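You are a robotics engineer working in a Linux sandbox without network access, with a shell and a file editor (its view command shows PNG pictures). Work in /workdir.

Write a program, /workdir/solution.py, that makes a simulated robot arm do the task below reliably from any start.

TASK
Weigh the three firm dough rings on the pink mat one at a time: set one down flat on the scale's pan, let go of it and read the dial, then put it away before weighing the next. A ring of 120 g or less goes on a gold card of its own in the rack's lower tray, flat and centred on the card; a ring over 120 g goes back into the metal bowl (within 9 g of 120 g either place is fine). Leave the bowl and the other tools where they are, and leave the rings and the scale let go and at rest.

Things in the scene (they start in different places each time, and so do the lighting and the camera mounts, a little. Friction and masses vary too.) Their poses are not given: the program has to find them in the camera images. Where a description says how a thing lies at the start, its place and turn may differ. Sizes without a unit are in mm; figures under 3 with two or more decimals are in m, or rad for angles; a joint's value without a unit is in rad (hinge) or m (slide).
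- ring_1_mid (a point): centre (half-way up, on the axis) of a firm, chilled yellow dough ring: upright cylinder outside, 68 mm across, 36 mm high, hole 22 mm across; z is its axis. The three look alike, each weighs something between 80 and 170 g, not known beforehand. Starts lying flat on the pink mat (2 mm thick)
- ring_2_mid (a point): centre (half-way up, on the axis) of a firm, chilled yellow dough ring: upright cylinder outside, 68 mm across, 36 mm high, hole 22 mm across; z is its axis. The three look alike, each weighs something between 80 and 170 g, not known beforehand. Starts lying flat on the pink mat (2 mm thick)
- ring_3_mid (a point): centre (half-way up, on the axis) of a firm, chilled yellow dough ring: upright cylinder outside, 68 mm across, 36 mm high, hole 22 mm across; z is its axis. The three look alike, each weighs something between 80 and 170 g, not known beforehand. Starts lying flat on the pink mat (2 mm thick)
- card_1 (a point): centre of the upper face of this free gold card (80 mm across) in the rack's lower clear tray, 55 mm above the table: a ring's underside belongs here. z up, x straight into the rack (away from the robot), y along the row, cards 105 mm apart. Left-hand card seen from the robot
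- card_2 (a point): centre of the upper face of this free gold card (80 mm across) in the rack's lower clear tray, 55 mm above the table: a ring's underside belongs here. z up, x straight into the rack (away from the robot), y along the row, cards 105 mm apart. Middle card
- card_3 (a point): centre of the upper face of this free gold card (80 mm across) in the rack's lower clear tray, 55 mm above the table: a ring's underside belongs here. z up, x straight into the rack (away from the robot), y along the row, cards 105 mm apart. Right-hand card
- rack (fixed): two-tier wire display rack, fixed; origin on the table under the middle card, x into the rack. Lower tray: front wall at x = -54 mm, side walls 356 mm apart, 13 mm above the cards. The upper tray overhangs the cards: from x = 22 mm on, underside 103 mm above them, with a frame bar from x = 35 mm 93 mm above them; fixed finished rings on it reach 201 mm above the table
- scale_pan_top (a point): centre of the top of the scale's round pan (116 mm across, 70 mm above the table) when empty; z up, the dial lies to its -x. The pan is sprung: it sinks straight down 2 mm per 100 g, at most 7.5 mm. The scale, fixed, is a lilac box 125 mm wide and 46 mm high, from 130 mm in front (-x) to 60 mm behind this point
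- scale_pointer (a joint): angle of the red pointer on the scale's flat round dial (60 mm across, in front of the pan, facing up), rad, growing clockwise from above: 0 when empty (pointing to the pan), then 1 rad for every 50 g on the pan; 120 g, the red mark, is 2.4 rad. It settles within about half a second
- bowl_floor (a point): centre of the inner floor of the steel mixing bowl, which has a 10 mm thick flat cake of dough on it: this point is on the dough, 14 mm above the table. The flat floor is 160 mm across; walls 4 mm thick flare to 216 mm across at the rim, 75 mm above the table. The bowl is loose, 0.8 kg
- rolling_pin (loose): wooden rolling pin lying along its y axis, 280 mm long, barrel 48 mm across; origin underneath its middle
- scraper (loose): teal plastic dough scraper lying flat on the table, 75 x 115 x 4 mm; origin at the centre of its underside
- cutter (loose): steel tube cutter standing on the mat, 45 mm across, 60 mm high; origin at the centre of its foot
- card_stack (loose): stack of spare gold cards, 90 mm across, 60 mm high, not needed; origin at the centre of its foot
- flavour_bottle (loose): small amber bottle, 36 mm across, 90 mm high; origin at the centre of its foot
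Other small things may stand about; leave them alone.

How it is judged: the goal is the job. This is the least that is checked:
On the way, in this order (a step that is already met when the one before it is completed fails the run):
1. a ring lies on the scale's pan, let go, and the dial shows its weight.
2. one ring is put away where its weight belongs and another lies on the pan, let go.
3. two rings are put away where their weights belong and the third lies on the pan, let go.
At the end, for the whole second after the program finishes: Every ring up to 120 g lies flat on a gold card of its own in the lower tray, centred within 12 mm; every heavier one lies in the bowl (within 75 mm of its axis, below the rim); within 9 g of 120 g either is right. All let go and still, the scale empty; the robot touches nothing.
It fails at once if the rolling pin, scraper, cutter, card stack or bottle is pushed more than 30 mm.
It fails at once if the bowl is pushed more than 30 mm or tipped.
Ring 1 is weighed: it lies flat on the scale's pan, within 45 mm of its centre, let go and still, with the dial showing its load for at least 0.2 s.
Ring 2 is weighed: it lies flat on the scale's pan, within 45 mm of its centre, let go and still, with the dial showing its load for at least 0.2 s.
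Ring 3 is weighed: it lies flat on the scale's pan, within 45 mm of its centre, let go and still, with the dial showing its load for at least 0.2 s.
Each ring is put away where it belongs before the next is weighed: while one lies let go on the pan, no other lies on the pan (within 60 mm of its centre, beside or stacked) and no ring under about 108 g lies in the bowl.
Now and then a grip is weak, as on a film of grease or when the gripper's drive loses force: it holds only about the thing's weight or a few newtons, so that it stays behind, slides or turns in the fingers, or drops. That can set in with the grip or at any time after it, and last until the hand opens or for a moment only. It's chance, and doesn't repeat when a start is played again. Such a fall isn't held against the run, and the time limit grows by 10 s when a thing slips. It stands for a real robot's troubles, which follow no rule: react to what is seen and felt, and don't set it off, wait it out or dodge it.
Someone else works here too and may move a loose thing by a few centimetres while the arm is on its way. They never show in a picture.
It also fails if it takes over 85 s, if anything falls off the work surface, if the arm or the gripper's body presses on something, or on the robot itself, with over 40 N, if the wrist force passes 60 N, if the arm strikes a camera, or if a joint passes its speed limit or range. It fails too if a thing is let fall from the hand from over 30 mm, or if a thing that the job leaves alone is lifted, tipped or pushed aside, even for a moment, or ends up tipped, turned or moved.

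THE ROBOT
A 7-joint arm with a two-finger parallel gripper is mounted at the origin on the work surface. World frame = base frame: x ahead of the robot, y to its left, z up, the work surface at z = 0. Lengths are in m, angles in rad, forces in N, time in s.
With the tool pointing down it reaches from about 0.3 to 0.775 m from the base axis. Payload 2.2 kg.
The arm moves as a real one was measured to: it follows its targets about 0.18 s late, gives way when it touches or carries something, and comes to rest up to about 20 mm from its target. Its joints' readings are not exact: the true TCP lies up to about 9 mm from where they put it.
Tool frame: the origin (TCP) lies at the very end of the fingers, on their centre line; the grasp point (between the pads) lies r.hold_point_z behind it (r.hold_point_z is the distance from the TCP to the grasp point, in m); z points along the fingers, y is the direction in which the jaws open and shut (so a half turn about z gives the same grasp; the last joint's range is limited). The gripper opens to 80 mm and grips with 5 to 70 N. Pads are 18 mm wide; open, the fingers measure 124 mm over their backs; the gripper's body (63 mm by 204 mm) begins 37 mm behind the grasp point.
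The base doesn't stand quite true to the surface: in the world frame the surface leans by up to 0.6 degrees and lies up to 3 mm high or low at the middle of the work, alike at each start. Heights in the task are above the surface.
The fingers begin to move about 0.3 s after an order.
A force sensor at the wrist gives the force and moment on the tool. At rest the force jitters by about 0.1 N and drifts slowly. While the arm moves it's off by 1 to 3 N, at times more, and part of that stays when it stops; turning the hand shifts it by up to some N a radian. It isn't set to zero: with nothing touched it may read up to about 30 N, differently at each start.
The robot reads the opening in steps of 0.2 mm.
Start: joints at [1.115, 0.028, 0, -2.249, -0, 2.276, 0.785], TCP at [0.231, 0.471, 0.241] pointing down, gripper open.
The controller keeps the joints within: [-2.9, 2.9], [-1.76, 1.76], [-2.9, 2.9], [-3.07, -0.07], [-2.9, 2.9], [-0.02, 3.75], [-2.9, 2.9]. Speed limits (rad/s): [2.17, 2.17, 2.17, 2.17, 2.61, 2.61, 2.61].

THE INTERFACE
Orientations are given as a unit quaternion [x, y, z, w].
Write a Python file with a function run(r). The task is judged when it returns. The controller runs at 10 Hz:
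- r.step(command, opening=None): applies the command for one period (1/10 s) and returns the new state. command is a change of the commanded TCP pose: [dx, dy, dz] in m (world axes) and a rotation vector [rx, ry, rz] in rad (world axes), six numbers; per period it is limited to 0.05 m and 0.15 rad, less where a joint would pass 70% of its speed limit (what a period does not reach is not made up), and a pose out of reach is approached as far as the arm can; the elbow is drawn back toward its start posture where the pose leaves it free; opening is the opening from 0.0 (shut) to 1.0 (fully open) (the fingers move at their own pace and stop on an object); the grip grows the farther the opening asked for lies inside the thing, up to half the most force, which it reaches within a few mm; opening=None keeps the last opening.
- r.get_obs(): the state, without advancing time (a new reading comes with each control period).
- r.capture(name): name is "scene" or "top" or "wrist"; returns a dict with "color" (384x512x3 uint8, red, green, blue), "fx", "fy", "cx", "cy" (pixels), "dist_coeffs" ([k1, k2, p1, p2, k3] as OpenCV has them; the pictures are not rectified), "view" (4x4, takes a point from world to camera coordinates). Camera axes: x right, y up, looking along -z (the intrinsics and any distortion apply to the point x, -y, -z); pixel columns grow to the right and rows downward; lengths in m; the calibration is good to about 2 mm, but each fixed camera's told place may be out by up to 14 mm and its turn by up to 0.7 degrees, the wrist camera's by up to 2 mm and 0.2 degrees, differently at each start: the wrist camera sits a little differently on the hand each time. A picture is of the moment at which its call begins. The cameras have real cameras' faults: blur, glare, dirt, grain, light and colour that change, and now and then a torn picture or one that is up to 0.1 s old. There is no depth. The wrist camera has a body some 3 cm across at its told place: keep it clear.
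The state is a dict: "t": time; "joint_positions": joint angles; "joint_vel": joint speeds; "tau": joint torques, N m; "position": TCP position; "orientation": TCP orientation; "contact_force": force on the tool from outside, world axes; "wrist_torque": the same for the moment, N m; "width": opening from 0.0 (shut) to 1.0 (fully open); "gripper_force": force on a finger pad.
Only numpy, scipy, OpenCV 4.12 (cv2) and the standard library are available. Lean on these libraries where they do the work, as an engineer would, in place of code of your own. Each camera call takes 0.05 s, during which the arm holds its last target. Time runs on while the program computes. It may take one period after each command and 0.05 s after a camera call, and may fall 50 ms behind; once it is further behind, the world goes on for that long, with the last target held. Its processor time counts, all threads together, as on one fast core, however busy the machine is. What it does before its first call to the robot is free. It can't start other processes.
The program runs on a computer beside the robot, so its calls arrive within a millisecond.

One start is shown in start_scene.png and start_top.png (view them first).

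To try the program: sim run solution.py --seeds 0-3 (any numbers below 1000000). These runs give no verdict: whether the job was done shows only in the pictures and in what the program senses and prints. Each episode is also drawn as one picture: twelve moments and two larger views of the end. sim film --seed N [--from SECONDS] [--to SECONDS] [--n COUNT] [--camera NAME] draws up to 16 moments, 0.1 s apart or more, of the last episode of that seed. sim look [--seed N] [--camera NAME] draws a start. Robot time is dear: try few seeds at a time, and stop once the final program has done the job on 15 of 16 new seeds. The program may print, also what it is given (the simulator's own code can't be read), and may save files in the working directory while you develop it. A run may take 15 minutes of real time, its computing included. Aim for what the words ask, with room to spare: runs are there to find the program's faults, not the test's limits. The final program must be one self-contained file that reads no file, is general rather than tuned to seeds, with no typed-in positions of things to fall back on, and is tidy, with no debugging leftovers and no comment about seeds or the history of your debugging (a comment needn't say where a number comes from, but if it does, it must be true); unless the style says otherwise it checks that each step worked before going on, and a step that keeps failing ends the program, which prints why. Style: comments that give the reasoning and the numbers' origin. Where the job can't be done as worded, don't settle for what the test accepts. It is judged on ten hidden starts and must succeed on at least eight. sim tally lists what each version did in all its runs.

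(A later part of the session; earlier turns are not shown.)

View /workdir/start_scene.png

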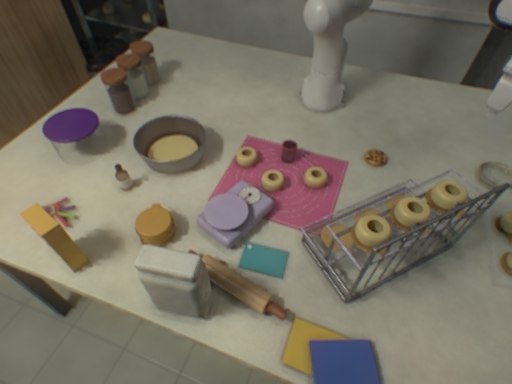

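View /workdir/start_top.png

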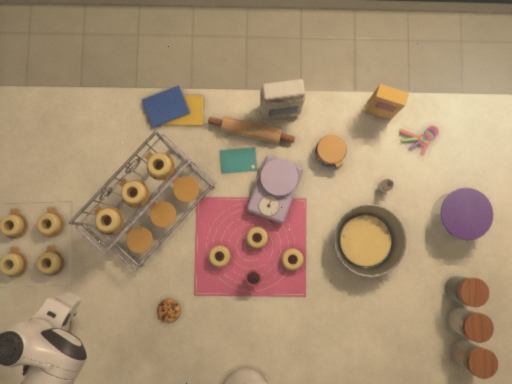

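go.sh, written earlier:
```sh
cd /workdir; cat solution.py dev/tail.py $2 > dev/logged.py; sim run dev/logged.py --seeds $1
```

```bash
cd /workdir && wc -l solution.py && sed -n 1,420p solution.py
```

```bash
cd /workdir && sed -n 420,830p solution.py
```

```bash
cd /workdir && sed -n 830,1300p solution.py; cat dev/t6.py dev/t8.py dev/off.py dev/go.sh
```

```text
1209 solution.py
"""Weigh three dough rings one at a time; light ones go on the rack's cards, heavy ones in the bowl.

The top camera gives the layout to a few centimetres.  The joint readings are off by an amount
that changes with the arm's posture, so every grasp and set-down is aimed with the wrist camera
from close by.  The hand works with its camera on the robot's side: there it looks straight at the
dial and stays out from under the rack's upper tray.  Rings are taken from the mat with the hand
upright, which needs the least room; a light ring is taken from the pan with the hand leaning
back, so that it can be put down flat under the overhang.
"""
from collections import deque

import cv2
import numpy as np
from scipy.optimize import least_squares
from scipy.spatial.transform import Rotation

cv2.setNumThreads(1)

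# From the task description (m).
RING_R, RING_H = 0.034, 0.036
MAT_Z = 0.002
CARD_R, CARD_Z, CARD_PITCH = 0.040, 0.055, 0.105
TRAY_FRONT, TRAY_HALF = -0.054, 0.178
PAN_R, PAN_Z = 0.058, 0.070
SCALE_HALF, SCALE_FRONT, SCALE_BACK, SCALE_H = 0.0625, -0.130, 0.060, 0.046
DIAL_R = 0.030
CAKE_R, CAKE_Z, BOWL_R, BOWL_H = 0.080, 0.014, 0.108, 0.075
CUTTER_R, CUTTER_H = 0.0225, 0.060
JAW_SPAN, FINGERS_HALF, BODY_HALF, BODY_BEHIND = 0.080, 0.062, (0.0315, 0.102), 0.037
GRAMS_PER_RAD, LIMIT_GRAMS = 50.0, 120.0

# Measured in wrist pictures (m).
RING_EDGE = 0.0085      # radius to which a ring's outer edges are rounded
HOLE_R = 0.016          # the hole as it looks in a ring's face
DIAL_Z = 0.049          # height of the dial's face
DIAL_TO_PAN = 0.095

# The body's upper face must pass the upper tray's edge (x = 22 mm, 103 mm above the cards).  A
# lean of 27 degrees leaves about 25 mm there and keeps the body's lower edge above rings on the
# next cards; much more would take joint 6 to its limit.
LEAN = np.radians(27)
# Grasp point above the ring's underside.  Upright it is high, so that the body stays above the
# bowl's rim (14 + 31 + 37 > 75 mm) and the cutter; leaning, the pads lie wholly on the ring.
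GRIP_UPRIGHT, GRIP_LEANING = 0.031, 0.024
# A carried ring's underside clears the bowl's rim, the highest thing on its way, even if the arm
# sags or the ring slides a centimetre.
CARRY_Z = BOWL_H + 0.027
# Joint 7 meets its limit when the hand is turned 31 degrees left of the arm's direction.
MOST_LEFT = np.radians(22)
# This far in front of the lower tray a held ring can rise past it with 12 mm to spare.
RACK_BERTH = RING_R + 0.012
# A ring further than this from its card's centre is set right (12 mm is allowed).
CENTRED = 0.008
MOST_SETBACKS = 6       # per ring

UP = np.array([0.0, 0.0, 1.0])


class Setback(Exception):
    """A step did not work; the ring has to be found again and the step repeated."""


class Slip(Setback):
    """The ring left the fingers when the hand was at `place`."""

    def __init__(self, place):
        super().__init__("the ring slipped from the fingers")
        self.place = place


class GiveUp(Exception):
    """The job cannot be finished."""


# ---------------------------------------------------------------------------------- geometry

def heading(angle):
    return np.array([np.cos(angle), np.sin(angle), 0.0])


def bearing(v):
    return float(np.arctan2(v[1], v[0]))


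def wrap(angle):
    return (angle + np.pi) % (2 * np.pi) - np.pi


def at_height(p, z):
    return np.array([p[0], p[1], z])


def apart(p, q):
    """Horizontal distance."""
    return float(np.hypot(p[0] - q[0], p[1] - q[1]))


def local(points, origin, yaw):
    """Points in the level frame that has this origin and x direction."""
    return Rotation.from_euler("z", -yaw).apply(points - origin)


def circle(radius, n=48):
    a = np.linspace(0, 2 * np.pi, n, endpoint=False)
    return radius * np.c_[np.cos(a), np.sin(a), np.zeros(n)]


def box(xs, ys, zs):
    return np.stack(np.meshgrid(xs, ys, zs), axis=-1).reshape(-1, 3).astype(float)


def placed(points, pose):
    """Points of a thing whose pose is (x, y, z) or (x, y, z, rotation vector)."""
    return pose[:3] + (points if len(pose) == 3 else Rotation.from_rotvec(pose[3:]).apply(points))


def attitude(yaw, lean):
    """Jaws level, camera toward -heading(yaw), fingertips leaning toward +heading(yaw)."""
    return Rotation.from_euler("ZY", [yaw, np.pi - lean])


# Points on a ring's outside, about its centre.
RING_SKIN = np.vstack([
    circle(RING_R - RING_EDGE * (1 - np.cos(a)), 72)
    + side * UP * (RING_H / 2 - RING_EDGE * (1 - np.sin(a)))
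    for side in (-1, 1) for a in np.linspace(0, np.pi / 2, 6)])


# ------------------------------------------------------------------------------------ vision

class Picture:
    """An undistorted picture as logarithms of colour ratios, which shadows hardly change and a
    colour cast only offsets: `red` is log(R/G), `yellow` is log(G/B), `light` is log(G)."""

    def __init__(self, shot):
        camera = np.array([[shot["fx"], 0, shot["cx"]], [0, shot["fy"], shot["cy"]], [0, 0, 1]])
        self.focal = shot["fx"]
        self.matrix = camera @ np.diag([1, -1, -1]) @ np.asarray(shot["view"])[:3]
        self.eye = np.linalg.inv(shot["view"])[:3, 3]
        rgb = cv2.undistort(shot["color"], camera, np.asarray(shot["dist_coeffs"], float))
        rgb = cv2.GaussianBlur(rgb.astype(np.float32), (0, 0), 0.8)
        # The offset keeps grain in dark places from looking like colour.
        r, g, b = cv2.split(cv2.log(rgb + float(0.05 * rgb.mean() + 1)))
        self.red, self.yellow, self.light = r - g, g - b, g
        self.channels = cv2.merge([self.yellow, self.red, self.light])
        self.valid = np.zeros(g.shape, np.uint8)
        self.valid[4:-4, 4:-4] = 1

    def project(self, points):
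        h = points @ self.matrix[:, :3].T + self.matrix[:, 3]
        return h[..., :2] / np.maximum(h[..., 2:], 1e-3)

    def scale(self, point):
        """Pixels per metre at this place."""
        return self.focal / np.linalg.norm(point[:3] - self.eye)

    def hide(self, points):
        """Ignore the part of the picture that the convex hull of these points covers."""
        pixels = np.clip(self.project(points), -3000, 3000).astype(np.int32)
        cv2.fillConvexPoly(self.valid, cv2.convexHull(pixels), 0)

    @staticmethod
    def sample(image, pixels):
        return cv2.remap(image, pixels.astype(np.float32), None, cv2.INTER_LINEAR)


class Plan:
    """A picture laid out on a level square grid, where round things have their true size."""

    def __init__(self, picture, centre, half, cell=0.002):
        ticks = np.arange(-round(half / cell), round(half / cell) + 1) * cell
        x, y = np.meshgrid(ticks, ticks, indexing="ij")
        self.cell = cell
        self.points = np.dstack([x, y, 0 * x]) + centre
        self.radius = np.hypot(x, y)
        self.pixels = picture.project(self.points)
        self.valid = self.map(picture.valid).astype(np.float32)

    def map(self, image):
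        return Picture.sample(image, self.pixels)

    def mean(self, image, inner, outer):
        """Mean over an annulus about each grid point; NaN where too little of it is in view."""
        n = int(outer / self.cell) + 1
        d = np.hypot(*np.mgrid[-n:n + 1, -n:n + 1]) * self.cell
        kernel = ((d >= inner) & (d <= outer)).astype(np.float32)
        total, share = (cv2.filter2D(m, -1, kernel / kernel.sum(), borderType=cv2.BORDER_CONSTANT)
                        for m in (self.map(image) * self.valid, self.valid))
        return total / np.where(share > 0.25, share, np.nan)

    def contrast(self, image, radius, inside, outside):
        """How much higher the image is just inside a circle than just outside."""
        return self.mean(image, radius - inside, radius) - self.mean(image, radius, radius + outside)

    def distance(self, point):
        return np.linalg.norm(self.points[..., :2] - point[:2], axis=2)

    def peak(self, score, within=np.inf):
        score = np.where((self.radius <= within) & np.isfinite(score), score, -np.inf)
        best = np.unravel_index(np.argmax(score), score.shape)
        return self.points[best].copy(), float(score[best])

    def peaks(self, score, count, spacing, weakest, within=np.inf):
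        score, found = score.copy(), []
        for _ in range(count):
            place, strength = self.peak(score, within)
            if strength < weakest:
                break
            found.append(place)
            score[self.distance(place) < spacing] = np.nan
        return found


def survey(picture):
    """Rough places of everything from the top camera, or None if something is not seen.

    The thresholds are at most about half of the weakest scores found in sample pictures.
    """
    def workspace(z):
        return Plan(picture, np.array([0.5, 0.0, z]), 0.6, 0.004)

    # Most of the workspace is bare grey table, so its median colour is the colour cast.
    plan = workspace(0.0)
    red, yellow = (c - np.median(plan.map(c)[plan.valid > 0]) for c in (picture.red, picture.yellow))
    pink = np.clip(np.minimum(red, -2 * yellow), 0, 0.3)
    gold = np.clip(np.minimum(yellow, 2.5 * red), 0, 0.4)
    # Lilac is mildly blue; the mat is too red for it and the purple lid too blue.
    lilac = np.clip(np.minimum(-yellow, 0.55 + yellow) - 0.8 * np.maximum(np.abs(red) - 0.1, 0), 0, 0.15)

    plan = workspace(MAT_Z + RING_H)
    score = plan.mean(yellow - red, 0.016, 0.030) - plan.mean(yellow - red, 0.038, 0.050)
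    score[~(plan.mean(pink, 0.038, 0.060) > 0.06)] = np.nan
    rings = [p - UP * RING_H / 2 for p in plan.peaks(score, 3, 2 * RING_R, 0.15)]

    plan = workspace(CAKE_Z)
    bowl, bowl_score = plan.peak(plan.mean(np.clip(yellow - red, 0, 0.2), 0, CAKE_R)
                                 + 0.2 * plan.contrast(picture.light, CAKE_R, 0.012, 0.012))

    plan = workspace(PAN_Z)
    pan, pan_score = plan.peak(plan.mean(lilac, 0, PAN_R))
    plan = Plan(picture, at_height(pan, DIAL_Z), 0.2)
    dial, dial_score = plan.peak(0.2 * plan.contrast(picture.light, DIAL_R, 0.02, 0.012)
                                 - plan.contrast(lilac, DIAL_R, DIAL_R, 0.012), DIAL_TO_PAN + 0.03)

    # The free cards are three gold discs in a row; finished rings differ by their dark holes.
    plan = workspace(CARD_Z)
    hole = plan.mean(picture.light, 0.018, 0.032) - plan.mean(picture.light, 0, 0.012)
    score = np.nan_to_num(plan.contrast(gold, CARD_R, CARD_R, 0.014) - 0.5 * np.maximum(hole, 0))
    rows = []
    for angle in np.radians(np.arange(0, 180, 2)):
        dx, dy, _ = heading(angle) * CARD_PITCH / plan.cell
        ends = [cv2.warpAffine(score, np.array([[1, 0, k * dy], [0, 1, k * dx]]), score.shape)
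                for k in (-1, 1)]
        weakest = np.minimum(score, np.minimum(*ends))
        rows.append((*plan.peak(weakest + 0.3 * (score + sum(ends))), angle))
    rack, rack_score, angle = max(rows, key=lambda row: row[1])
    into = angle - np.pi / 2
    if heading(into) @ rack < 0:
        into = wrap(into + np.pi)

    if len(rings) < 3 or bowl_score < 0.09 or pan_score < 0.07 or dial_score < 0.05 or rack_score < 0.2:
        return None
    return rings, bowl, dial, bearing(pan - dial), rack, into


class Discs:
    """Outline of level discs in which a weighted sum of (yellow, red, light) is higher than round them."""

    def __init__(self, radius, weights, centres=((0, 0, 0),)):
        rim = circle(radius, 64)
        self.points = np.vstack([rim + centre for centre in centres])
        self.tangents = np.tile(np.cross(UP, rim), (len(centres), 1))
        self.weights = np.array(weights, np.float32)

    def outline(self, picture, pose):
        """Points in the thing's own frame, and the outward directions in the picture."""
        along = (picture.project(placed(self.points + 0.01 * self.tangents, pose))
                 - picture.project(placed(self.points, pose)))
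        along /= np.linalg.norm(along, axis=1, keepdims=True) + 1e-9
        return self.points, np.c_[-along[:, 1], along[:, 0]]

    def edge(self, fall):
        """Edge strength from the channels' fall across the outline; one row for each point."""
        return fall @ self.weights


class Ring:
    """Outline of a ring: its silhouette, then the mouth of its hole in the face toward the camera."""
    RIM = 64
    MOUTHS = [Discs(HOLE_R, (0, 0, 0), [side * UP * RING_H / 2]) for side in (1, -1)]

    def outline(self, picture, pose):
        normals = circle(1.0, self.RIM)[:, :2]
        rim = RING_SKIN[(picture.project(placed(RING_SKIN, pose)) @ normals.T).argmax(axis=0)]
        facing = self.facing(picture, pose)
        if abs(facing) < 0.25:
            return rim, normals
        mouth, outward = self.MOUTHS[int(facing < 0)].outline(picture, pose)
        return np.vstack([rim, mouth[::2]]), np.vstack([normals, np.sign(facing) * outward[::2]])

    @staticmethod
    def facing(picture, pose):
        """Cosine of the angle between the ring's axis and the line to the camera."""
        sight = picture.eye - pose[:3]
        return (placed(UP, pose) - pose[:3]) @ sight / np.linalg.norm(sight)

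    def edge(self, fall):
        # Dough is yellower than mat, pan and table; against wood and gold any change has to do.
        # The hole is darker than the face and, being lit by dough, yellower.
        yellow, red, light = np.moveaxis(fall, -1, 0)
        strength = np.maximum(yellow, -0.6 * yellow) + 0.5 * np.abs(red) + 0.25 * np.abs(light)
        strength[self.RIM:] = 0.5 * (yellow - light)[self.RIM:]
        return strength


RING = Ring()
CARD = Discs(CARD_R, (1, 0, 0))
CARD_ROW = Discs(CARD_R, (1, 0, 0), [(0, k * CARD_PITCH, 0) for k in (-1, 0, 1)])
DIAL = Discs(DIAL_R, (0, 0, 0.8))
CAKE = Discs(CAKE_R + 0.001, (0.6, 0, 0.6))
CUTTER_RIM = Discs(CUTTER_R + 0.002, (0.6, 0.6, 0))
WEAKEST_EDGE = 0.06     # grain gives about a third of this


def edge_strength(picture, shape, pixels, step):
    """The shape's edge strength between pixels - step and pixels + step; NaN where hidden."""
    inside, outside = pixels - step, pixels + step
    strength = shape.edge(picture.sample(picture.channels, inside) - picture.sample(picture.channels, outside))
    return np.where(picture.sample(picture.valid, inside) & picture.sample(picture.valid, outside), strength, np.nan)


def scan(picture, shape, centre, within):
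    """The place within this distance, at the same height, where most of the outline lies on edges."""
    ticks = np.arange(-within, within + 1e-6, 0.0015)
    shifts = box(ticks, ticks, (0,))
    shifts = shifts[np.linalg.norm(shifts, axis=1) <= within]
    points, normals = shape.outline(picture, centre)
    pixels = picture.project(placed(points, centre)[:, None] + shifts)
    strength = edge_strength(picture, shape, pixels, 0.0015 * picture.scale(centre) * normals[:, None])
    # Capping the strength keeps a few strong edges from outvoting a whole faint outline.
    return centre + shifts[np.nansum(np.clip(strength, -0.05, 0.15), axis=0).argmax()]


def match(picture, shape, start, slack, reach, in_view=0.75):
    """Lay a shape's outline on the edges within `reach` of it.

    The thing's known size gives its distance.  `slack` is, for each number of the pose, the
    departure from `start` that costs as much as one pixel (0 holds it fixed), or a list of such
    departures as vectors.  Returns the pose and the share of the visible outline that lies on an
    edge; if less than the share `in_view` is visible, the rest counts as missed, because a short
    arc fits almost anything.
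    """
    start, slack = np.asarray(start, float), np.asarray(slack, float)
    free = slack if slack.ndim == 2 else np.diag(slack)[slack > 0]
    x = np.zeros(len(free))
    scale = picture.scale(start)
    for span in np.maximum(scale * np.array([reach, 0.6 * reach, 0.002]), 3):
        pose = start + x @ free
        points, normals = shape.outline(picture, pose)
        steps = np.arange(-span, span + 0.1, 0.5)
        lines = picture.project(placed(points, pose))[:, None] + steps[:, None] * normals[:, None]
        strength = edge_strength(picture, shape, lines, 2 * normals[:, None])
        seen = np.isfinite(strength[:, len(steps) // 2])
        strength = np.nan_to_num(strength)
        good = seen & (strength.max(axis=1) > WEAKEST_EDGE)
        if good.sum() < 12:
            return start, 0.0
        edges = lines[np.arange(len(lines)), strength.argmax(axis=1)][good]

        def misses(x):
            return ((picture.project(placed(points[good], start + x @ free)) - edges) * normals[good]).sum(axis=1)

        x = least_squares(lambda x: np.r_[misses(x), x], x, loss="cauchy",
                          f_scale=max(1.0, 0.25 * span), max_nfev=8).x
    hits = (np.abs(misses(x)) < max(1.5, 0.001 * scale)).sum()
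    return start + x @ free, hits / max(seen.sum(), in_view * len(seen))


def fit(*arguments, agreement=0.55, in_view=0.75):
    """The matched pose, or None if too little of the outline is found."""
    pose, share = match(*arguments, in_view)
    return pose if share >= agreement else None


def track_ring(picture, centre, within):
    """Centre of a flat ring that is known to be near, whatever it is seen against."""
    return fit(picture, RING, scan(picture, RING, centre, within), (0.02, 0.02, 0.005), 0.003, agreement=0.6)


def find_rings(picture, centre, within, count=1):
    """Centres of up to `count` flat rings on mat or table within this distance, nearest first."""
    plan = Plan(picture, centre, within + 0.05)
    score = plan.contrast(picture.yellow, RING_R + 0.002, 0.018, 0.010)
    rings = (fit(picture, RING, place, (0.02, 0.02, 0.005), 0.007, agreement=0.6)
             for place in plan.peaks(score, count, 0.05, 0.1, within))
    return sorted((ring for ring in rings if ring is not None), key=lambda ring: apart(ring, centre))


def ring_colours(picture, pose):
    """(yellow, red, light) of a ring, and how much darker its hole is than its face."""
    def sample(points):
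        return picture.sample(picture.channels, picture.project(placed(points, pose))[None])[0]

    face = np.sign(RING.facing(picture, pose)) * UP * RING_H / 2
    body = sample(np.vstack([circle(HOLE_R + 0.006) + face, circle(HOLE_R + 0.009)]))
    hole, lip = (np.median(sample(circle(HOLE_R + d) + face)[:, 2]) for d in (-0.004, 0.004))
    return np.median(body, axis=0), lip - hole


def fit_fallen(picture, place, colour):
    """(centre, tilt as a rotation vector) of a ring that may lie any way up, or None.

    Gold cards and wood are about the right shape and size, so the colour has to be that of the
    dough, and where a face is in view it has to show a hole.
    """
    def merit(pose, share):
        own, hole = ring_colours(picture, pose)
        yellow, red, _ = own - colour
        if abs(RING.facing(picture, pose)) < 0.3:
            return share * (share > 0.8 and abs(yellow) < 0.12 and abs(red) < 0.09)
```

```text
            return share * (share > 0.8 and abs(yellow) < 0.12 and abs(red) < 0.09)
        return share * (hole > 0.18 and -0.22 < yellow < 0.13 and abs(red) < 0.12)

    # Flat on the table, in the tray or on the pan: the same line of sight meets each at another place.
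    sight = picture.eye - place
    starts = [scan(picture, RING, place + sight * (z + RING_H / 2 - place[2]) / sight[2], 0.018)
              for z in (0, CARD_Z, PAN_Z)]
    flat = max((match(picture, RING, start, (0.03, 0.03, 0.02), 0.005) for start in starts),
               key=lambda found: merit(*found))
    if merit(*flat) > 0.85:
        return flat[0], np.zeros(3)
    starts = [np.r_[place, tilt * heading(axis)] for tilt, turn in ((0.7, 2), (1.57, 1))
              for axis in np.arange(0, turn * np.pi - 0.01, np.pi / 3)]
    tilted = max((match(picture, RING, start, (0.03, 0.03, 0.02, 0.5, 0.5, 0), 0.012) for start in starts),
                 key=lambda found: merit(*found))
    # A tilted ring has more freedom to fit, so it has to fit clearly better.
    if merit(*tilted) > max(merit(*flat) + 0.12, 0.72):
        return tilted[0][:3], tilted[0][3:]
    return (flat[0], np.zeros(3)) if merit(*flat) > 0.65 else None


def find_card(picture, card, rack_yaw, height_slack):
    """A card of which a ring hides all but the near edge."""
    place = scan(picture, CARD, card, 0.022)
    wall_top = box((TRAY_FRONT - 0.005, TRAY_FRONT + 0.002), (-0.06, 0.06), (0.011, 0.016))
    picture.hide(placed(wall_top, np.r_[place, 0, 0, rack_yaw]))
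    return fit(picture, CARD, place, (0.02, 0.02, height_slack), 0.004, in_view=0.25)


def find_bowl(picture, bowl):
    """The dough on the bowl's floor, which is lighter and yellower than the steel round it."""
    plan = Plan(picture, bowl, 0.17)
    place, _ = plan.peak(plan.contrast(picture.light + picture.yellow, CAKE_R, 0.012, 0.006), 0.07)
    return fit(picture, CAKE, place, (0.02, 0.02, 0.002), 0.005, agreement=0.4, in_view=0.4)


def find_cutter(picture, centre, within, rings):
    """The cutter, by its rim, which is redder and less blue than the pink mat round it."""
    for ring in rings:
        picture.hide(1.1 * RING_SKIN + ring)
    plan = Plan(picture, at_height(centre, MAT_Z + CUTTER_H), within + 0.04)
    warm = picture.red + picture.yellow
    score = plan.mean(warm, 0.021, 0.025) - plan.mean(warm, 0.027, 0.033)
    score[~(plan.mean(picture.red, 0.027, 0.033) > 0.3)] = np.nan
    rims = (fit(picture, CUTTER_RIM, place, (0.02, 0.02, 0.002), 0.004, agreement=0.7, in_view=0.5)
            for place in plan.peaks(score, 2, 0.03, 0.1, within))
    return next((rim for rim in rims if rim is not None), None)


def read_dial(picture, dial, scale_yaw):
    """(grams, dial centre, scale direction), or None if the dial cannot be read."""
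    plan = Plan(picture, dial, 0.08)
    place, _ = plan.peak(plan.contrast(picture.yellow, DIAL_R + 0.001, 0.02, 0.01), 0.035)
    dial = fit(picture, DIAL, place, (0.02, 0.02, 0.005), 0.003)
    if dial is None:
        return None

    def reddest(angles, radii, height):
        rays = np.array([heading(a) for a in angles])
        pixels = picture.project(dial + height * UP + rays[:, None] * radii[:, None])
        redness = picture.sample(picture.red, pixels).mean(axis=1)
        redness -= np.median(redness)
        best = redness.argmax()
        off = wrap(angles - angles[best])
        weights = np.maximum(redness - redness[best] / 2, 0) * (np.abs(off) < 0.3)
        return angles[best] + weights @ off / (weights.sum() + 1e-9), redness[best]

    # The pointer is read against the red 120 g mark, so the scale's direction need only be rough.
    # The mark lies outside the pointer's tip; the pointer stands a little above the face.
    limit = LIMIT_GRAMS / GRAMS_PER_RAD
    mark, mark_red = reddest(scale_yaw - limit + np.arange(-0.4, 0.4, 0.01), np.linspace(0.022, 0.026, 5), 0)
    pointer, pointer_red = reddest(np.arange(0, 2 * np.pi, 0.01), np.linspace(0.008, 0.018, 11), 0.002)
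    if min(mark_red, pointer_red) < 0.1:
        return None
    return LIMIT_GRAMS + GRAMS_PER_RAD * wrap(mark - pointer), dial, wrap(mark + limit)


# --------------------------------------------------------------------------------------- arm

class Arm:
    """Moves the grasp point.  A pose is (x, y, z, yaw, lean).

    The arm follows its commands 1.8 periods late.  What the measured pose lacks beyond that (joint
    friction, load, motion lost at a speed limit) is kept as a bias and added to the commands.
    """
    # Per period; these keep the joints below the speed at which the controller drops motion.
    SPEED, TURN, TIP = 0.032, 0.125, 0.06
    KNOCK = 12.0    # N of sudden force: far above the sensor's 1 to 3 N error, far below 40 N

    def __init__(self, robot):
        self.robot = robot
        self.state = robot.get_obs()
        tcp, turn = self.measured()
        self.pose = np.r_[self.point, bearing(-turn.apply([1, 0, 0])), 0.0]
        self.sent = deque([(tcp, turn)] * 3, maxlen=3)
        self.bias, self.turn_bias = np.zeros(3), np.zeros(3)
        self.opening = 1.0
        self.holding = False
        self.trail = deque([self.point] * 4, maxlen=4)      # the last few grasp points

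    def measured(self):
        return np.array(self.state["position"]), Rotation.from_quat(self.state["orientation"])

    @property
    def point(self):
        tcp, turn = self.measured()
        return tcp - turn.apply(UP) * self.robot.hold_point_z

    @property
    def force(self):
        return np.array(self.state["contact_force"])

    @property
    def gap(self):
        return self.state["width"] * JAW_SPAN

    def tick(self, pose=None, gain=0.25):
        """One period toward the pose; `gain` is how fast the bias is learnt."""
        if pose is not None:
            self.pose = np.array(pose, float)
        turn = attitude(*self.pose[3:])
        tcp = self.pose[:3] + turn.apply(UP) * self.robot.hold_point_z + self.bias
        turn = Rotation.from_rotvec(self.turn_bias) * turn
        last_tcp, last_turn = self.sent[-1]
        self.state = self.robot.step(np.r_[tcp - last_tcp, (turn * last_turn.inv()).as_rotvec()], self.opening)
        self.sent.append((tcp, turn))
        self.trail.append(self.point)
        tcp, turn = self.measured()
        self.bias += gain * (0.8 * self.sent[0][0] + 0.2 * self.sent[1][0] - tcp - self.bias)
        # The wrist joints stick by about a degree; chasing that would only stir the position.
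        lack = (self.sent[0][1] * turn.inv()).as_rotvec() - self.turn_bias
        self.turn_bias += 0.5 * gain * (lack - np.clip(lack, -0.015, 0.015))
        if self.holding and self.gap < 2 * RING_R - 0.008 and self.state["gripper_force"] < 1:
            self.holding = False
            raise Slip(self.trail[-2])

    def move(self, *poses, speed=SPEED, blend=4, knock=KNOCK):
        """Through the poses, corners rounded over `blend` periods; backs off if it hits something."""
        corners = np.array([self.pose, *poses])
        legs = np.diff(corners, axis=0)
        periods = np.max([np.linalg.norm(legs[:, :3], axis=1) / speed, np.abs(legs[:, 3]) / self.TURN,
                          np.abs(legs[:, 4]) / self.TIP], axis=0) + 1e-6
        times = np.r_[0, np.cumsum(periods)]
        ticks = np.arange(2 - blend, np.ceil(times[-1]) + blend)
        path = np.array([np.convolve(np.interp(ticks, times, column), np.ones(blend) / blend, "valid")
                         for column in corners.T]).T
        done, zero = [self.pose], self.force
        for pose in path:
            # At speed the lag is less well known, so less of the error is put down to bias.
            self.tick(pose, gain=0.15 if speed > 0.012 else 0.3)
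            done.append(pose)
            if np.linalg.norm(self.force - zero) > knock:
                for earlier in done[-3:-7:-1] or done[:1]:
                    self.tick(earlier, gain=0)
                raise Setback("the hand met something")
            # The sensor's zero wanders as the hand turns.
            zero += 0.1 * (self.force - zero)

    def settle(self, across=0.012, along=0.012, periods=10):
        """Wait until the arm is still and this near its pose, across the jaws and otherwise."""
        for n in range(periods):
            error = np.abs(local(self.point, self.pose[:3], self.pose[3]))
            near = (error < (along, across, along)).all()
            if n >= 2 and near and np.linalg.norm(self.trail[-1] - self.trail[-2]) < 0.002:
                return
            self.tick(gain=0.2 if near or n < 2 else 0.5)

    def wait(self, periods):
        for _ in range(periods):
            self.tick(gain=0)

    def grip(self):
        """Close on a ring.  The fingers start 0.3 s late, by when the arm has caught up."""
        self.opening, zero = 0.6, self.force[2]     # 20 mm inside the ring gives the full grip
        for n in range(12):
            before = self.gap
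            self.tick(gain=0.3 if n < 3 else 0)
            if self.force[2] - zero > 8 and self.gap > JAW_SPAN - 0.002:
                raise Setback("a finger came down on something")
            if n > 3 and abs(self.gap - before) < 0.0005 and self.gap < JAW_SPAN - 0.002:
                break
        if not -0.005 < self.gap - 2 * RING_R < 0.008:
            raise Setback(f"the fingers closed to {1000 * self.gap:.0f} mm, not on a ring")
        self.holding = True

    def release(self):
        self.holding, self.opening = False, 1.0
        for _ in range(12):
            if self.gap > JAW_SPAN - 0.006:
                return
            self.wait(1)

    def set_down(self, pose, overrun):
        """Sink until the held ring is felt to rest, which should be at the pose or a little below."""
        zero = self.force[2]
        while self.point[2] > pose[2] - overrun and self.pose[2] > pose[2] - overrun - 0.015:
            self.tick(np.r_[pose[:2], self.pose[2] - 0.0035, pose[3:]], gain=0.25 * (self.pose[2] > pose[2]))
            # A ring weighs at most 1.7 N, so this much means that it is pressed on its support.
            if self.force[2] - zero > 2.3:
                self.pose[2] = self.point[2]
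                return
        self.pose[2] = self.point[2]
        raise Setback("nothing was felt under the ring")

    def look(self):
        """A wrist picture with the fingers masked out."""
        picture = Picture(self.robot.capture("wrist"))
        tcp, turn = self.measured()
        for side in (-1, 1):
            inner = self.gap / 2 - 0.002
            finger = np.vstack([box((-0.011, 0.011), (side * inner, side * (inner + 0.019)), (0.002,)),
                                box((-0.014, 0.014), (side * inner, side * (inner + 0.032)), (-0.045,))])
            picture.hide(tcp + turn.apply(finger))
        return picture

    def see(self, find, what, tries=4):
        """Repeat `find(picture)` until it succeeds, since a picture may be torn or blurred."""
        for _ in range(tries):
            found = find(self.look())
            if found is not None:
                return found
            self.wait(1)
        raise Setback(f"{what} is not to be seen")


# --------------------------------------------------------------------------------------- job

def pose_at(point, yaw, lean=0.0, z=None):
    return np.r_[point[:2], point[2] if z is None else z, yaw, lean]


def reachable(yaw, point):
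    return min(yaw, bearing(point) + MOST_LEFT)


class Job:
    def __init__(self, robot):
        self.arm = Arm(robot)
        for _ in range(6):
            layout = survey(Picture(robot.capture("top")))
            if layout is not None:
                break
        else:
            raise GiveUp("the top camera does not show three rings, scale, bowl and cards")
        self.waiting, self.bowl, self.dial, self.scale_yaw, self.rack, self.rack_yaw = layout
        self.cutter = None
        self.colour = None              # of the dough, as the wrist camera sees it
        self.free_cards = [0, 1, -1]    # steps to the left of the middle card
        self.in_bowl = []               # where rings lie, from the bowl's axis
        self.setbacks = 0
        # The ring being handled:
        self.ring = None                # its centre, as last seen
        self.tilt = np.zeros(3)         # rotation vector from lying flat
        self.hang = None                # the grasp point from its underside, in the hand's level frame
        self.level_lean = None          # the hand's lean at which it is held flat
        self.grams = None
        self.blocked = []               # turns of the hand with which picking it up failed

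    def say(self, text):
        print(f"{self.arm.state['t']:5.1f} s  {text}")

    def setback(self, reason):
        self.say(reason)
        self.setbacks += 1
        if self.setbacks > MOST_SETBACKS:
            raise GiveUp(f"too many setbacks, the last being: {reason}")

    # Places

    @property
    def pan(self):
        return self.dial + DIAL_TO_PAN * heading(self.scale_yaw) + UP * (PAN_Z - DIAL_Z)

    @property
    def pan_yaw(self):
        return reachable(self.scale_yaw, self.pan)

    def card(self, index=None):
        """Centre of a card; by default of the next free one."""
        index = self.free_cards[0] if index is None else index
        return self.rack + index * CARD_PITCH * heading(self.rack_yaw + np.pi / 2)

    def rack_facing(self, point):
        """Square to the rack, less up to 5 degrees if that spares joint 7."""
        return max(reachable(self.rack_yaw, point), self.rack_yaw - np.radians(5))

    @property
    def card_yaw(self):
        return self.rack_facing(self.card())

    def at_rack(self, point, margin=0.0):
        x, y, _ = local(point, self.rack, self.rack_yaw)
        return x > TRAY_FRONT - margin and abs(y) < TRAY_HALF + margin

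    def before_rack(self, point):
        """The nearest place from which the hand can rise and turn clear of the upper tray."""
        depth = local(point, self.rack, self.rack_yaw)[0] - TRAY_FRONT + RACK_BERTH
        return point - depth * heading(self.rack_yaw) if self.at_rack(point, RACK_BERTH) else point

    @property
    def flat(self):
        return np.linalg.norm(self.tilt) < 0.2

    @property
    def light(self):
        return self.grams is not None and self.grams <= LIMIT_GRAMS

    @property
    def heavy(self):
        return self.grams is not None and self.grams > LIMIT_GRAMS

    # Looking round

    def measure_rack(self):
        """The cards can only be seen whole while the hand is empty, so they are measured first."""
        spot = self.rack - (0.07 + 0.01 * self.setbacks) * heading(self.rack_yaw)
        self.arm.move(pose_at(spot, reachable(self.rack_yaw, spot), z=0.24))
        self.arm.settle(0.02, 0.02)

        def find(picture):
            plan = Plan(picture, self.rack, 0.11)
            place, _ = plan.peak(plan.contrast(picture.yellow, CARD_R, 0.02, 0.01), 0.05)
            return fit(picture, CARD_ROW, np.r_[place, 0, 0, self.rack_yaw],
                       (0.02, 0.02, 0.005, 0, 0, 0.05), 0.008, agreement=0.4)

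        row = self.arm.see(find, "the row of cards")
        self.rack, self.rack_yaw = row[:3], row[5]

    def measure_mat(self):
        """Find the rings and the cutter; the rings also show how far out the top camera is."""
        centre = np.mean(self.waiting, axis=0)
        yaw = bearing(centre)
        self.arm.move(pose_at(centre - 0.07 * heading(yaw), yaw - 0.2 * self.setbacks, z=0.24))
        self.arm.settle(0.02, 0.02)

        def find(picture):
            rings = find_rings(picture, centre, 0.18, 3)
            if len(rings) < 3:
                return None
            self.colour = np.median([ring_colours(picture, ring)[0] for ring in rings], axis=0)
            self.cutter = find_cutter(picture, centre, 0.22, rings)
            return rings

        rings = self.arm.see(find, "one of the rings")
        shifts = [min(rings, key=lambda ring: apart(ring, old)) - old for old in self.waiting]
        shift = at_height(np.median(shifts, axis=0), 0)
        self.waiting, self.dial, self.bowl = rings, self.dial + shift, self.bowl + shift

    def sight_ring(self, within):
        """Update the ring's place: it may have been moved, and it reads differently from here."""
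        def find(picture):
            if not self.flat:
                pose = fit(picture, RING, np.r_[self.ring, self.tilt], (0.02, 0.02, 0.005, 0.05, 0.05, 0), 0.010,
                           agreement=0.5)
                return None if pose is None else pose[:3]
            ring = track_ring(picture, self.ring, min(within, 0.03))
            rings = find_rings(picture, self.ring, within, 2) if ring is None else [ring]
            return next((ring for ring in rings
                         if all(apart(ring, other) > apart(ring, self.ring) for other in self.waiting)), None)

        self.ring = self.arm.see(find, "the ring")

    def sight_neighbours(self):
        picture = self.arm.look()
        for i, other in enumerate(self.waiting):
            found = [ring for ring in find_rings(picture, other, 0.05) if apart(ring, self.ring) > RING_R]
            self.waiting[i] = found[0] if found else other
        cutter = find_cutter(picture, self.ring, 0.16, [self.ring, *self.waiting])
        self.cutter = self.cutter if cutter is None else cutter

    # Picking up

    def room(self, ring, yaw):
        """The least gap between the open upright hand at this ring and the things round it."""
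        things = [circle(RING_R) + other + UP * RING_H / 2 for other in self.waiting if other is not ring]
        things.append(circle(PAN_R) + self.pan)
        things.append(circle(BOWL_R, 96) + at_height(self.bowl, BOWL_H))
        if self.cutter is not None:
            things.append(circle(CUTTER_R + 0.002) + self.cutter)
        for origin, turn, xs, half, z in (
                (self.pan, self.scale_yaw, (SCALE_FRONT, SCALE_BACK), SCALE_HALF, SCALE_H),
                (self.rack, self.rack_yaw, (TRAY_FRONT - 0.005, 0.06), TRAY_HALF + 0.005, CARD_Z + 0.013)):
            top = box(np.linspace(*xs, 12), np.linspace(-half, half, 24), (0,))
            things.append(placed(top, np.r_[origin[:2], z, 0, 0, turn]))
        points = np.vstack(things)
        gaps = np.full(np.shape(yaw), np.inf)
        # From afar a ring may read lower than the table allows.
        x, y, z = (points - at_height(ring, max(ring[2] - RING_H / 2, 0) + GRIP_UPRIGHT)).T
        cos, sin = np.cos(yaw)[..., None], np.sin(yaw)[..., None]
        for (half_x, half_y), bottom in (((0.012, FINGERS_HALF), -0.009), (BODY_HALF, BODY_BEHIND)):
            outside = np.broadcast_arrays(abs(x * cos + y * sin) - half_x, abs(y * cos - x * sin) - half_y, bottom - z)
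            gaps = np.minimum(gaps, np.linalg.norm(np.maximum(outside, 0), axis=0).min(axis=-1))
        return gaps

    def best_grasp(self, ring):
        """(room, yaw): up to 20 mm of room counts, then little turning of the hand.  Jaws that lie
        along the arm are avoided, since friction makes the arm least exact in that direction."""
        turns = np.arange(MOST_LEFT, MOST_LEFT - np.pi, -np.radians(5))
        room = np.minimum(self.room(ring, bearing(ring) + turns), 0.020)
        for yaw in self.blocked:
            room[np.abs(np.sin(bearing(ring) + turns - yaw)) < 0.3] -= 0.015
        best = np.argmax(room - 0.003 * np.abs(turns) - 0.004 * np.sin(turns) ** 2)
        return room[best], bearing(ring) + turns[best]

    def grasp(self, yaw, lean):
        """From a place where the ring is in view: aim from just above it, close in and grip."""
        arm = self.arm
        rise = UP * ((GRIP_LEANING if lean or not self.flat else GRIP_UPRIGHT) - RING_H / 2)
        # This far back the fingertips are a centimetre above the ring, also if it stands on edge.
        back = -((0.040 if lean else 0.030) if self.flat else 0.052) * attitude(yaw, lean).apply(UP)
        for _ in range(3):
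```

```text
        for _ in range(3):
            arm.move(pose_at(self.ring + rise + back, yaw, lean), speed=0.022, blend=3)
            arm.settle()
            aim = self.ring
            self.sight_ring(0.045)
            if np.linalg.norm(self.ring - aim) < 0.012:
                break
        else:
            raise Setback("the ring does not stay in one place")
        # The open jaws leave 6 mm on each side of the ring, and the pads reach 9 mm fore and aft.
        # Friction shifts the hand as it starts down, so the aim is checked once more on the way.
        arm.move(pose_at(self.ring + rise + back * (1 - 0.008 / np.linalg.norm(back)), yaw, lean), speed=0.007, blend=1)
        arm.settle(0.0022, 0.006, 12)
        arm.move(pose_at(self.ring + rise, yaw, lean), speed=0.007, blend=2, knock=7)
        arm.grip()
        # Closing centres the ring between the jaws.  A tilted ring reaches down as far as its corner.
        depth = RING_H / 2 if self.flat else np.hypot(RING_R, RING_H / 2)
        self.hang = local(arm.point, self.ring - depth * UP, yaw) * (1, 0, 1)
        self.level_lean = lean + self.tilt @ heading(yaw + np.pi / 2)

    def pick_upright(self):
        arm = self.arm
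        height = max(0.125, self.ring[2] + 0.07)
        if self.flat:
            _, yaw = self.best_grasp(self.ring)
        else:
            # The jaws have to lie along the ring's one level diameter.
            most = bearing(self.ring) + MOST_LEFT
            yaw = most - (most - bearing(self.tilt) - np.pi / 2) % np.pi
        arm.move(pose_at(self.ring, yaw, z=height))
        arm.settle(0.02, 0.02)
        self.sight_ring(0.07)
        if self.flat:
            self.sight_neighbours()
            room, better = self.best_grasp(self.ring)
            if self.room(self.ring, np.array(yaw)) < min(room, 0.012) - 0.002:
                yaw = better
                arm.move(pose_at(self.ring, yaw, z=height))
        try:
            self.grasp(yaw, 0.0)
        except Setback:
            self.blocked.append(yaw)
            raise

    def pick_before_rack(self):
        """Close in front of the rack only the leaning hand clears the lower tray."""
        yaw = self.rack_facing(self.ring)
        self.arm.move(pose_at(self.ring - 0.045 * heading(yaw), yaw, LEAN, z=0.11))
        self.arm.settle(0.02, 0.02)
        self.sight_ring(0.03)
        self.grasp(yaw, LEAN)

    # Carrying

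    def carrying(self, underside, yaw, z=None):
        """The hand's pose that puts the held ring's underside at this place."""
        underside = underside if z is None else at_height(underside, z)
        return pose_at(underside + local(self.hang, 0, -yaw), yaw, self.arm.pose[4])

    def held_centre(self):
        return self.arm.point - local(self.hang, 0, -self.arm.pose[3]) + UP * RING_H / 2

    def lifted(self):
        """Poses that take the held ring up to carrying height, out of the rack if it is in it."""
        pose = self.arm.pose
        out = self.before_rack(pose[:3])
        high = pose_at(out, *pose[3:], z=max(pose[2], CARRY_Z + self.hang[2]))
        if not self.at_rack(pose[:3], RACK_BERTH):
            return [high]
        if self.held_centre()[2] < self.rack[2]:
            return [pose_at(out + 0.006 * UP, *pose[3:]), high]
        z = self.rack[2] + 0.027 + self.hang[2]
        return [pose_at(pose[:3] - 0.010 * heading(pose[3]), *pose[3:], z=z), pose_at(out, *pose[3:], z=z), high]

    def check_hold(self):
        """Look how far the ring has slid down in the fingers, and allow for it.  Where it seems to
        lie off the middle of the jaws, that is the camera mount's error, and is allowed for too."""
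        picture, expected, yaw = self.arm.look(), self.held_centre(), self.arm.pose[3]
        ways = 0.005 * np.array([UP, heading(yaw + np.pi / 2)])
        matches = [match(picture, RING, expected - drop * UP, ways, 0.004, 0.3) for drop in (0, 0.005, 0.010, 0.015)]
        # A ring that has not moved is much the likeliest, so a slide has to fit clearly better.
        ring, share = max(matches, key=lambda found: found[1] + 0.15 * (found is matches[0]))
        self.say(f"slide {np.round(1000 * local(ring, expected, yaw), 1)} {share:.2f}")
        if share > 0.45:
            self.hang -= local(ring, expected, yaw)

    def see_past_ring(self, find, what):
        def masked(picture):
            picture.hide(1.1 * RING_SKIN + self.held_centre())
            return find(picture)

        return self.arm.see(masked, what)

    def put_down(self, place, yaw, overrun):
        self.arm.set_down(self.carrying(place, yaw), overrun)
        self.say(f"touch {1000 * (self.arm.point[2] - self.hang[2] - place[2]):.1f}")
        self.ring, self.tilt = self.held_centre(), np.zeros(3)
        self.arm.release()

    # Weighing

    def put_on_pan(self):
        arm, yaw = self.arm, self.pan_yaw
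        above, low = self.carrying(self.pan, yaw, CARRY_Z), self.carrying(self.pan + 0.016 * UP, yaw)
        # A ring that fell and was gripped on edge is turned as near flat as the arm can lean here:
        # let go at less than atan(68 / 36) = 62 degrees, it settles on its face.
        above[4] = low[4] = min((0.0, LEAN, 0.75, -0.3), key=lambda lean: abs(np.sin(lean - self.level_lean)))
        arm.move(*self.lifted(), above, low)
        arm.settle()
        self.put_down(self.pan, yaw, 0.020 if self.flat else 0.035)
        self.ring[2] = self.pan[2] + RING_H / 2

    def weigh(self):
        """Back off to where dial and ring are both in view and read until the pointer stands still."""
        arm, yaw = self.arm, self.pan_yaw
        # A second try looks from a little higher, in case dirt or glare hid the dial.
        spot = self.pan - 0.032 * heading(yaw) + (0.075 + 0.025 * (self.setbacks % 2)) * UP
        arm.move(pose_at(spot, yaw), speed=0.022, blend=3)
        arm.settle()
        last = None
        for _ in range(10):
            grams, self.dial, self.scale_yaw = arm.see(
                lambda picture: read_dial(picture, self.dial, self.scale_yaw), "the dial")
            if last is not None and abs(grams - last) < 1.5:
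                break
            last = grams
            arm.wait(2)
        else:
            raise Setback("the pointer does not come to rest")
        self.sight_ring(0.05)
        # Rings weigh 80 to 170 g; anything else means that the ring is not wholly on the pan.
        if not 72 < grams < 178 or not self.on_pan():
            raise Setback(f"the ring does not lie properly on the pan (dial: {grams:.0f} g)")
        self.grams = grams
        self.say(f"the ring weighs {grams:.0f} g")

    def on_pan(self):
        return self.flat and apart(self.ring, self.pan) < 0.035

    # Putting away

    def put_on_card(self):
        arm, yaw = self.arm, self.card_yaw
        into = heading(yaw)
        if self.in_tray(self.held_centre()) and apart(arm.point, self.card()) < 0.035:
            arm.move(self.over_card(), speed=0.01, blend=2, knock=8)
            arm.settle()
            self.check_hold()
        else:
            arm.move(*self.lifted(), self.carrying(self.before_rack(self.card()), yaw, CARRY_Z))
            arm.settle(0.02, 0.02)
            self.check_hold()
            arm.move(self.carrying(self.card() - 0.04 * into + 0.030 * UP, yaw), self.over_card(),
                     speed=0.017, blend=3, knock=8)
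            arm.settle()
        card = self.see_past_ring(lambda picture: find_card(picture, self.card(), self.rack_yaw, 0.001), "the card")
        self.say(f"card shift {np.round(1000 * local(card, self.card(), yaw), 1)}")
        self.rack += card - self.card()
        arm.move(self.carrying(card + 0.011 * UP, yaw), speed=0.008, blend=2, knock=7)
        arm.settle(0.002, 0.003, 8)
        self.put_down(card, yaw, 0.010 if self.flat else 0.020)
        self.ring[2] = card[2] + RING_H / 2

    def over_card(self):
        """The ring above the 13 mm front wall and short of the card, which shows the card's near
        edge and keeps the body clear of the upper tray while the hand is high."""
        return self.carrying(self.card() - 0.012 * heading(self.card_yaw) + 0.025 * UP, self.card_yaw)

    def centred_on_card(self):
        """Look at a ring in the lower tray from just behind it."""
        arm, yaw = self.arm, self.card_yaw
        view = pose_at(self.ring - 0.055 * attitude(yaw, LEAN).apply(UP), yaw, LEAN)
        if not self.at_rack(arm.point):
            arm.move(pose_at(self.before_rack(view[:3]), yaw, LEAN))
        arm.move(view, speed=0.017, blend=3, knock=8)
        arm.settle()
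        self.sight_ring(0.03)
        # Seen from the same place, ring and card share the arm's errors.  If the ring hides the
        # card's edge, the card's last measured place serves.
        picture = arm.look()
        picture.hide(1.05 * RING_SKIN + self.ring)
        card = find_card(picture, at_height(self.card(), self.ring[2] - RING_H / 2), self.rack_yaw, 0)
        miss = apart(self.ring, self.card() if card is None else card)
        self.say(f"the ring lies {1000 * miss:.0f} mm from its card's centre")
        return self.flat and miss <= CENTRED and abs(self.ring[2] - RING_H / 2 - self.rack[2]) < 0.008

    def bowl_place(self):
        """(offset from the axis, yaw) of the first free place round the bowl's wall.

        Three rings fit side by side 42 mm from the axis, 73 mm apart.  With the jaws along the wall
        the fingers stay clear of it and of the other rings.
        """
        first = bearing(self.bowl) + np.radians(15)
        angles = first + np.radians(np.arange(0, 360, 2))
        gaps = [min([0.072] + [apart(0.042 * heading(a), other) for other in self.in_bowl]) for a in angles]
        angle = angles[np.argmax(gaps)]
        return 0.042 * heading(angle), first - (first - angle) % np.pi

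    def put_in_bowl(self):
        arm = self.arm
        offset, yaw = self.bowl_place()
        arm.move(*self.lifted(), self.carrying(self.bowl, yaw, CARRY_Z + 0.015 * (self.setbacks % 2)))
        arm.settle(0.02, 0.02)
        self.bowl = self.see_past_ring(lambda picture: find_bowl(picture, self.bowl), "the bowl")
        place = self.bowl + offset
        # A ring that has fallen in may be in the way; then the feeling starts above it.
        crowded = any(apart(offset, other) < 2 * RING_R for other in self.in_bowl)
        arm.move(self.carrying(place, yaw, 0.08), self.carrying(place + (0.016 + RING_H * crowded) * UP, yaw),
                 speed=0.018, blend=3, knock=7)
        arm.settle(0.004, 0.004, 6)
        # Held until it is felt to rest, the ring is in the bowl for certain.
        self.put_down(place, yaw, 0.012)
        arm.move(pose_at(arm.pose, yaw, z=0.115), speed=0.025, blend=2)
        self.in_bowl.append(offset)
        self.say("the ring is in the bowl")

    # Recovering

    def withdraw(self):
        """Open the hand and take it up to where it can move freely."""
        arm = self.arm
        arm.release()
        point, (yaw, lean) = arm.point, arm.pose[3:]
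        if self.at_rack(point, RACK_BERTH):
            up = point - max(0.0, self.rack[2] + 0.065 - point[2]) * attitude(yaw, lean).apply(UP)
            out = self.before_rack(up)
            arm.move(pose_at(up, yaw, lean), pose_at(out, yaw, lean / 2, z=max(out[2], 0.135)), speed=0.025, blend=3)
        elif point[2] < 0.12:
            arm.move(pose_at(point, yaw, lean, z=0.13), speed=0.025, blend=2)

    def search(self, near):
        """Find the ring after a slip or a failed step, first near that place, then round about."""
        arm = self.arm
        self.withdraw()
        radial, across = heading(bearing(near)), heading(bearing(near) + np.pi / 2)
        for offset, height in ((0, 0.20), (-0.1 * radial, 0.32), (0.2 * across, 0.32), (-0.2 * across, 0.32)):
            centre = at_height(near + offset, 0.04)
            spot = self.before_rack(centre - 0.03 * radial)
            yaw = reachable(self.rack_yaw, spot) if self.at_rack(centre, RACK_BERTH) else bearing(spot)
            arm.move(pose_at(spot, yaw, z=height))
            arm.settle(0.02, 0.02)
            found = self.stray_ring(arm.look(), centre, height)
            if found is not None:
                break
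        else:
            raise Setback("the ring is not found")
        self.ring, self.tilt = found
        self.say(f"the ring is found again, tilted by {np.degrees(np.linalg.norm(self.tilt)):.0f} degrees {self.ring}")
        if not self.on_pan() and any(apart(self.ring, other) < 0.1 for other in self.waiting):
            self.grams = None       # it may have changed places with the other ring

    def stray_ring(self, picture, centre, within):
        """A ring in view and in safe reach that is neither waiting on the mat nor already put away."""
        known = [self.card(k) + UP * RING_H / 2 for k in (0, 1, -1) if k not in self.free_cards]
        for other in known + self.waiting:
            ring = track_ring(picture, other, 0.018)
            if ring is not None:
                picture.hide(1.05 * RING_SKIN + ring)
        upper_tray = box((0.03, 0.15), (-TRAY_HALF, TRAY_HALF), (0.10, 0.15))
        picture.hide(placed(upper_tray, np.r_[self.rack, 0, 0, self.rack_yaw]))
        picture.hide(circle(CAKE_R + 0.01) + self.bowl)
        plan = Plan(picture, centre, within + 0.05, 0.003)
        likeness = -np.minimum(np.hypot(picture.yellow - self.colour[0], picture.red - self.colour[1]), 0.3)
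        for place in plan.peaks(plan.contrast(likeness, RING_R - 0.002, 0.025, 0.018), 4, 0.04, 0.04, within):
            found = fit_fallen(picture, place, self.colour)
            if found is not None and self.within_reach(found[0]):
                return found
        return None

    def within_reach(self, ring):
        """Not behind or close beside the rack, nor under it, nor beyond the arm's reach."""
        if self.at_rack(ring, 0.0) or (self.at_rack(ring, 0.08) and local(ring, self.rack, self.rack_yaw)[0] > -0.03):
            return self.in_tray(ring) and local(ring, self.rack, self.rack_yaw)[0] < 0.035
        return 0.3 < np.hypot(*ring[:2]) < 0.775 and 0 < ring[2] < 0.12

    def in_tray(self, ring):
        return self.at_rack(ring, 0.01) and -0.01 < ring[2] - self.rack[2] < 0.05

    def fell_in_bowl(self, dropped_at):
        """Whether the bowl holds one ring more than was put there, by the count of dark holes."""
        arm = self.arm
        self.withdraw()
        arm.move(pose_at(self.bowl, bearing(self.bowl), z=0.17))
        arm.settle(0.02, 0.02)
        picture = arm.look()
        bowl = find_bowl(picture, self.bowl)
        self.bowl = self.bowl if bowl is None else bowl
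        plan = Plan(picture, self.bowl + UP * RING_H, 0.11)
        yellower, darker = (plan.contrast(image, HOLE_R, HOLE_R, 0.008) for image in (picture.yellow, -picture.light))
        holes = plan.peaks(np.minimum(yellower, darker), 3, 0.04, 0.1, 0.065)
        if len(holes) > len(self.in_bowl):
            self.in_bowl = [at_height(hole - self.bowl, 0) for hole in holes]
            return True
        # Its hole may be hidden, but a ring that left the hand well inside the rim is nowhere else.
        if apart(dropped_at, self.bowl) < BOWL_R - RING_R - 0.02:
            self.in_bowl.append(at_height(dropped_at - self.bowl, 0))
            return True
        return False

    # The whole job

    def next_step(self):
        """Take the step that the ring's state calls for.  Returns True once it is put away."""
        arm = self.arm
        if arm.holding:
            leaning = arm.pose[4] > LEAN / 2
            if self.heavy and self.flat and not leaning:
                self.put_in_bowl()
                return True
            if self.light and leaning and np.linalg.norm(self.tilt) < 0.6:
                self.put_on_card()
            else:
                self.put_on_pan()
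        elif self.on_pan():
            if self.grams is None:
                self.weigh()
            else:
                arm.move(pose_at(self.ring, self.pan_yaw, arm.pose[4], z=self.ring[2] + 0.055), blend=2)
            self.grasp(self.pan_yaw, LEAN if self.light else 0.0)
        elif self.in_tray(self.ring):
            if self.centred_on_card():
                self.withdraw()
                self.free_cards.pop(0)
                return True
            self.setback("the ring does not lie flat and centred on its card")
            self.grasp(self.card_yaw, LEAN)
        elif self.flat and self.at_rack(self.ring, 0.07) and self.best_grasp(self.ring)[0] < 0.008:
            self.pick_before_rack()
        else:
            self.pick_upright()
        return False

    def handle(self, ring):
        """Weigh one ring and put it away, finding it again whenever it is lost."""
        self.ring, self.tilt = ring, np.zeros(3)
        self.grams, self.setbacks, self.blocked = None, 0, []
        lost_near = None
        while True:
            try:
                if lost_near is not None:
                    if self.heavy and apart(lost_near, self.bowl) < BOWL_R + 0.06 and self.fell_in_bowl(lost_near):
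                        self.say("the ring lies in the bowl, where it belongs")
                        return
                    self.search(lost_near)
                    lost_near = None
                if self.next_step():
                    return
            except Slip as slip:
                self.setback(slip)
                self.arm.release()
                lost_near = slip.place
                if self.at_rack(slip.place, -0.025):
                    # Over a card it falls a few centimetres at most, and is best seen from close by.
                    self.ring, lost_near = at_height(slip.place, self.rack[2] + RING_H / 2), None
            except Setback as reason:
                self.setback(reason)
                if not self.arm.holding and lost_near is None:
                    lost_near = self.ring

    def run(self):
        for measure in (self.measure_rack, self.measure_mat):
            self.setbacks = 0
            while True:
                try:
                    measure()
                    break
                except Setback as reason:
                    self.setback(reason)
        while self.waiting:
            easiest = np.argmax([self.best_grasp(ring)[0] for ring in self.waiting])
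            self.handle(self.waiting.pop(easiest))
        self.arm.settle()
        self.say("all three rings are weighed and put away")


def run(r):
    try:
        Job(r).run()
    except GiveUp as reason:
        print(f"Stopped: {reason}")
from off import *
import glob
for f in sorted(glob.glob('../data/r*.pkl')):
    n=f[9:-4];steps,shots=load(n)
    p=Picture(shots[2][1]);rs=find_rings(p,np.mean(shots[2][4]['waiting'],0),.18,3);col=np.median([ring_colours(p,r)[0] for r in rs],0);print(n,len(rs),col,find_cutter(p,np.mean(rs,0),.22,rs))
    for i,sh in enumerate(shots):
        nm=sh[3]
        if nm[1]=='search' or (n=='233527' and i in(41,44)) or i==1:
            j=job_at(steps,sh);j.colour=col;t=time.time();r=j.stray_ring(j.arm.look(),at_height(j.arm.point,.04)+.04*heading(j.arm.pose[3]),.25);print('  ',i,nm[1],r,round(time.time()-t,2))
        if nm[2]=='check_hold' or (nm[3]=='put_on_card' and nm[2]=='see_past_ring'):
            job_at(steps,sh).check_hold()
from off import *
import glob
om=S.match
def m(*a):
    r=om(*a);m.l.append(round(float(r[1]),2));return r
S.match=m
for f in sorted(glob.glob('../data/r*.pkl')):
    n=f[9:-4];steps,shots=load(n)
    for i,sh in enumerate(shots):
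        if sh[3][1]=='sight_neighbours' or i==2:
            j=job_at(steps,sh);m.l=[];print(n,i,find_cutter(j.arm.look(),j.ring if i>2 else np.mean(j.waiting,0),.16 if i>2 else .22,j.waiting+([j.ring] if i>2 else [])),m.l)
steps,shots=load(233474)
def m(p,sh,st,*a):
    r=om(p,sh,st,*a);print('  ',st,r,ring_colours(p,r[0])) if len(st)==3 or r[1]>.6 else 0;return r
S.match=m
for i in(35,40):
    j=job_at(steps,shots[i]);j.colour=np.array([.4338,.13,5]);print(j.stray_ring(j.arm.look(),at_height(j.ring,.04),.2))
import sys;sys.path.insert(0,'/workdir')
from solution import *
import solution as S,pickle,time
np.set_printoptions(precision=4,suppress=True,linewidth=200)
def load(n): return pickle.load(open('/workdir/data/r%s.pkl'%n,'rb'))
def job_at(steps,shot):
    n,c,o,names,st=shot
    class Rb:
        hold_point_z=.0088
        def get_obs(s):return o
        def capture(s,n):return c
        def step(s,*a):return o
    j=Job.__new__(Job);j.tilt=np.zeros(3);j.setbacks=0;j.__dict__.update({k:(v.copy() if hasattr(v,'copy') else v) for k,v in st.items()});j.arm=Arm(Rb())
    j.arm.pose=min(steps,key=lambda s:abs(s[0]['t']-o['t']))[1].copy();j.arm.holding=o['width']<.9
    return j
cd /workdir; cat solution.py dev/tail.py $2 > dev/logged.py; sim run dev/logged.py --seeds $1
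```

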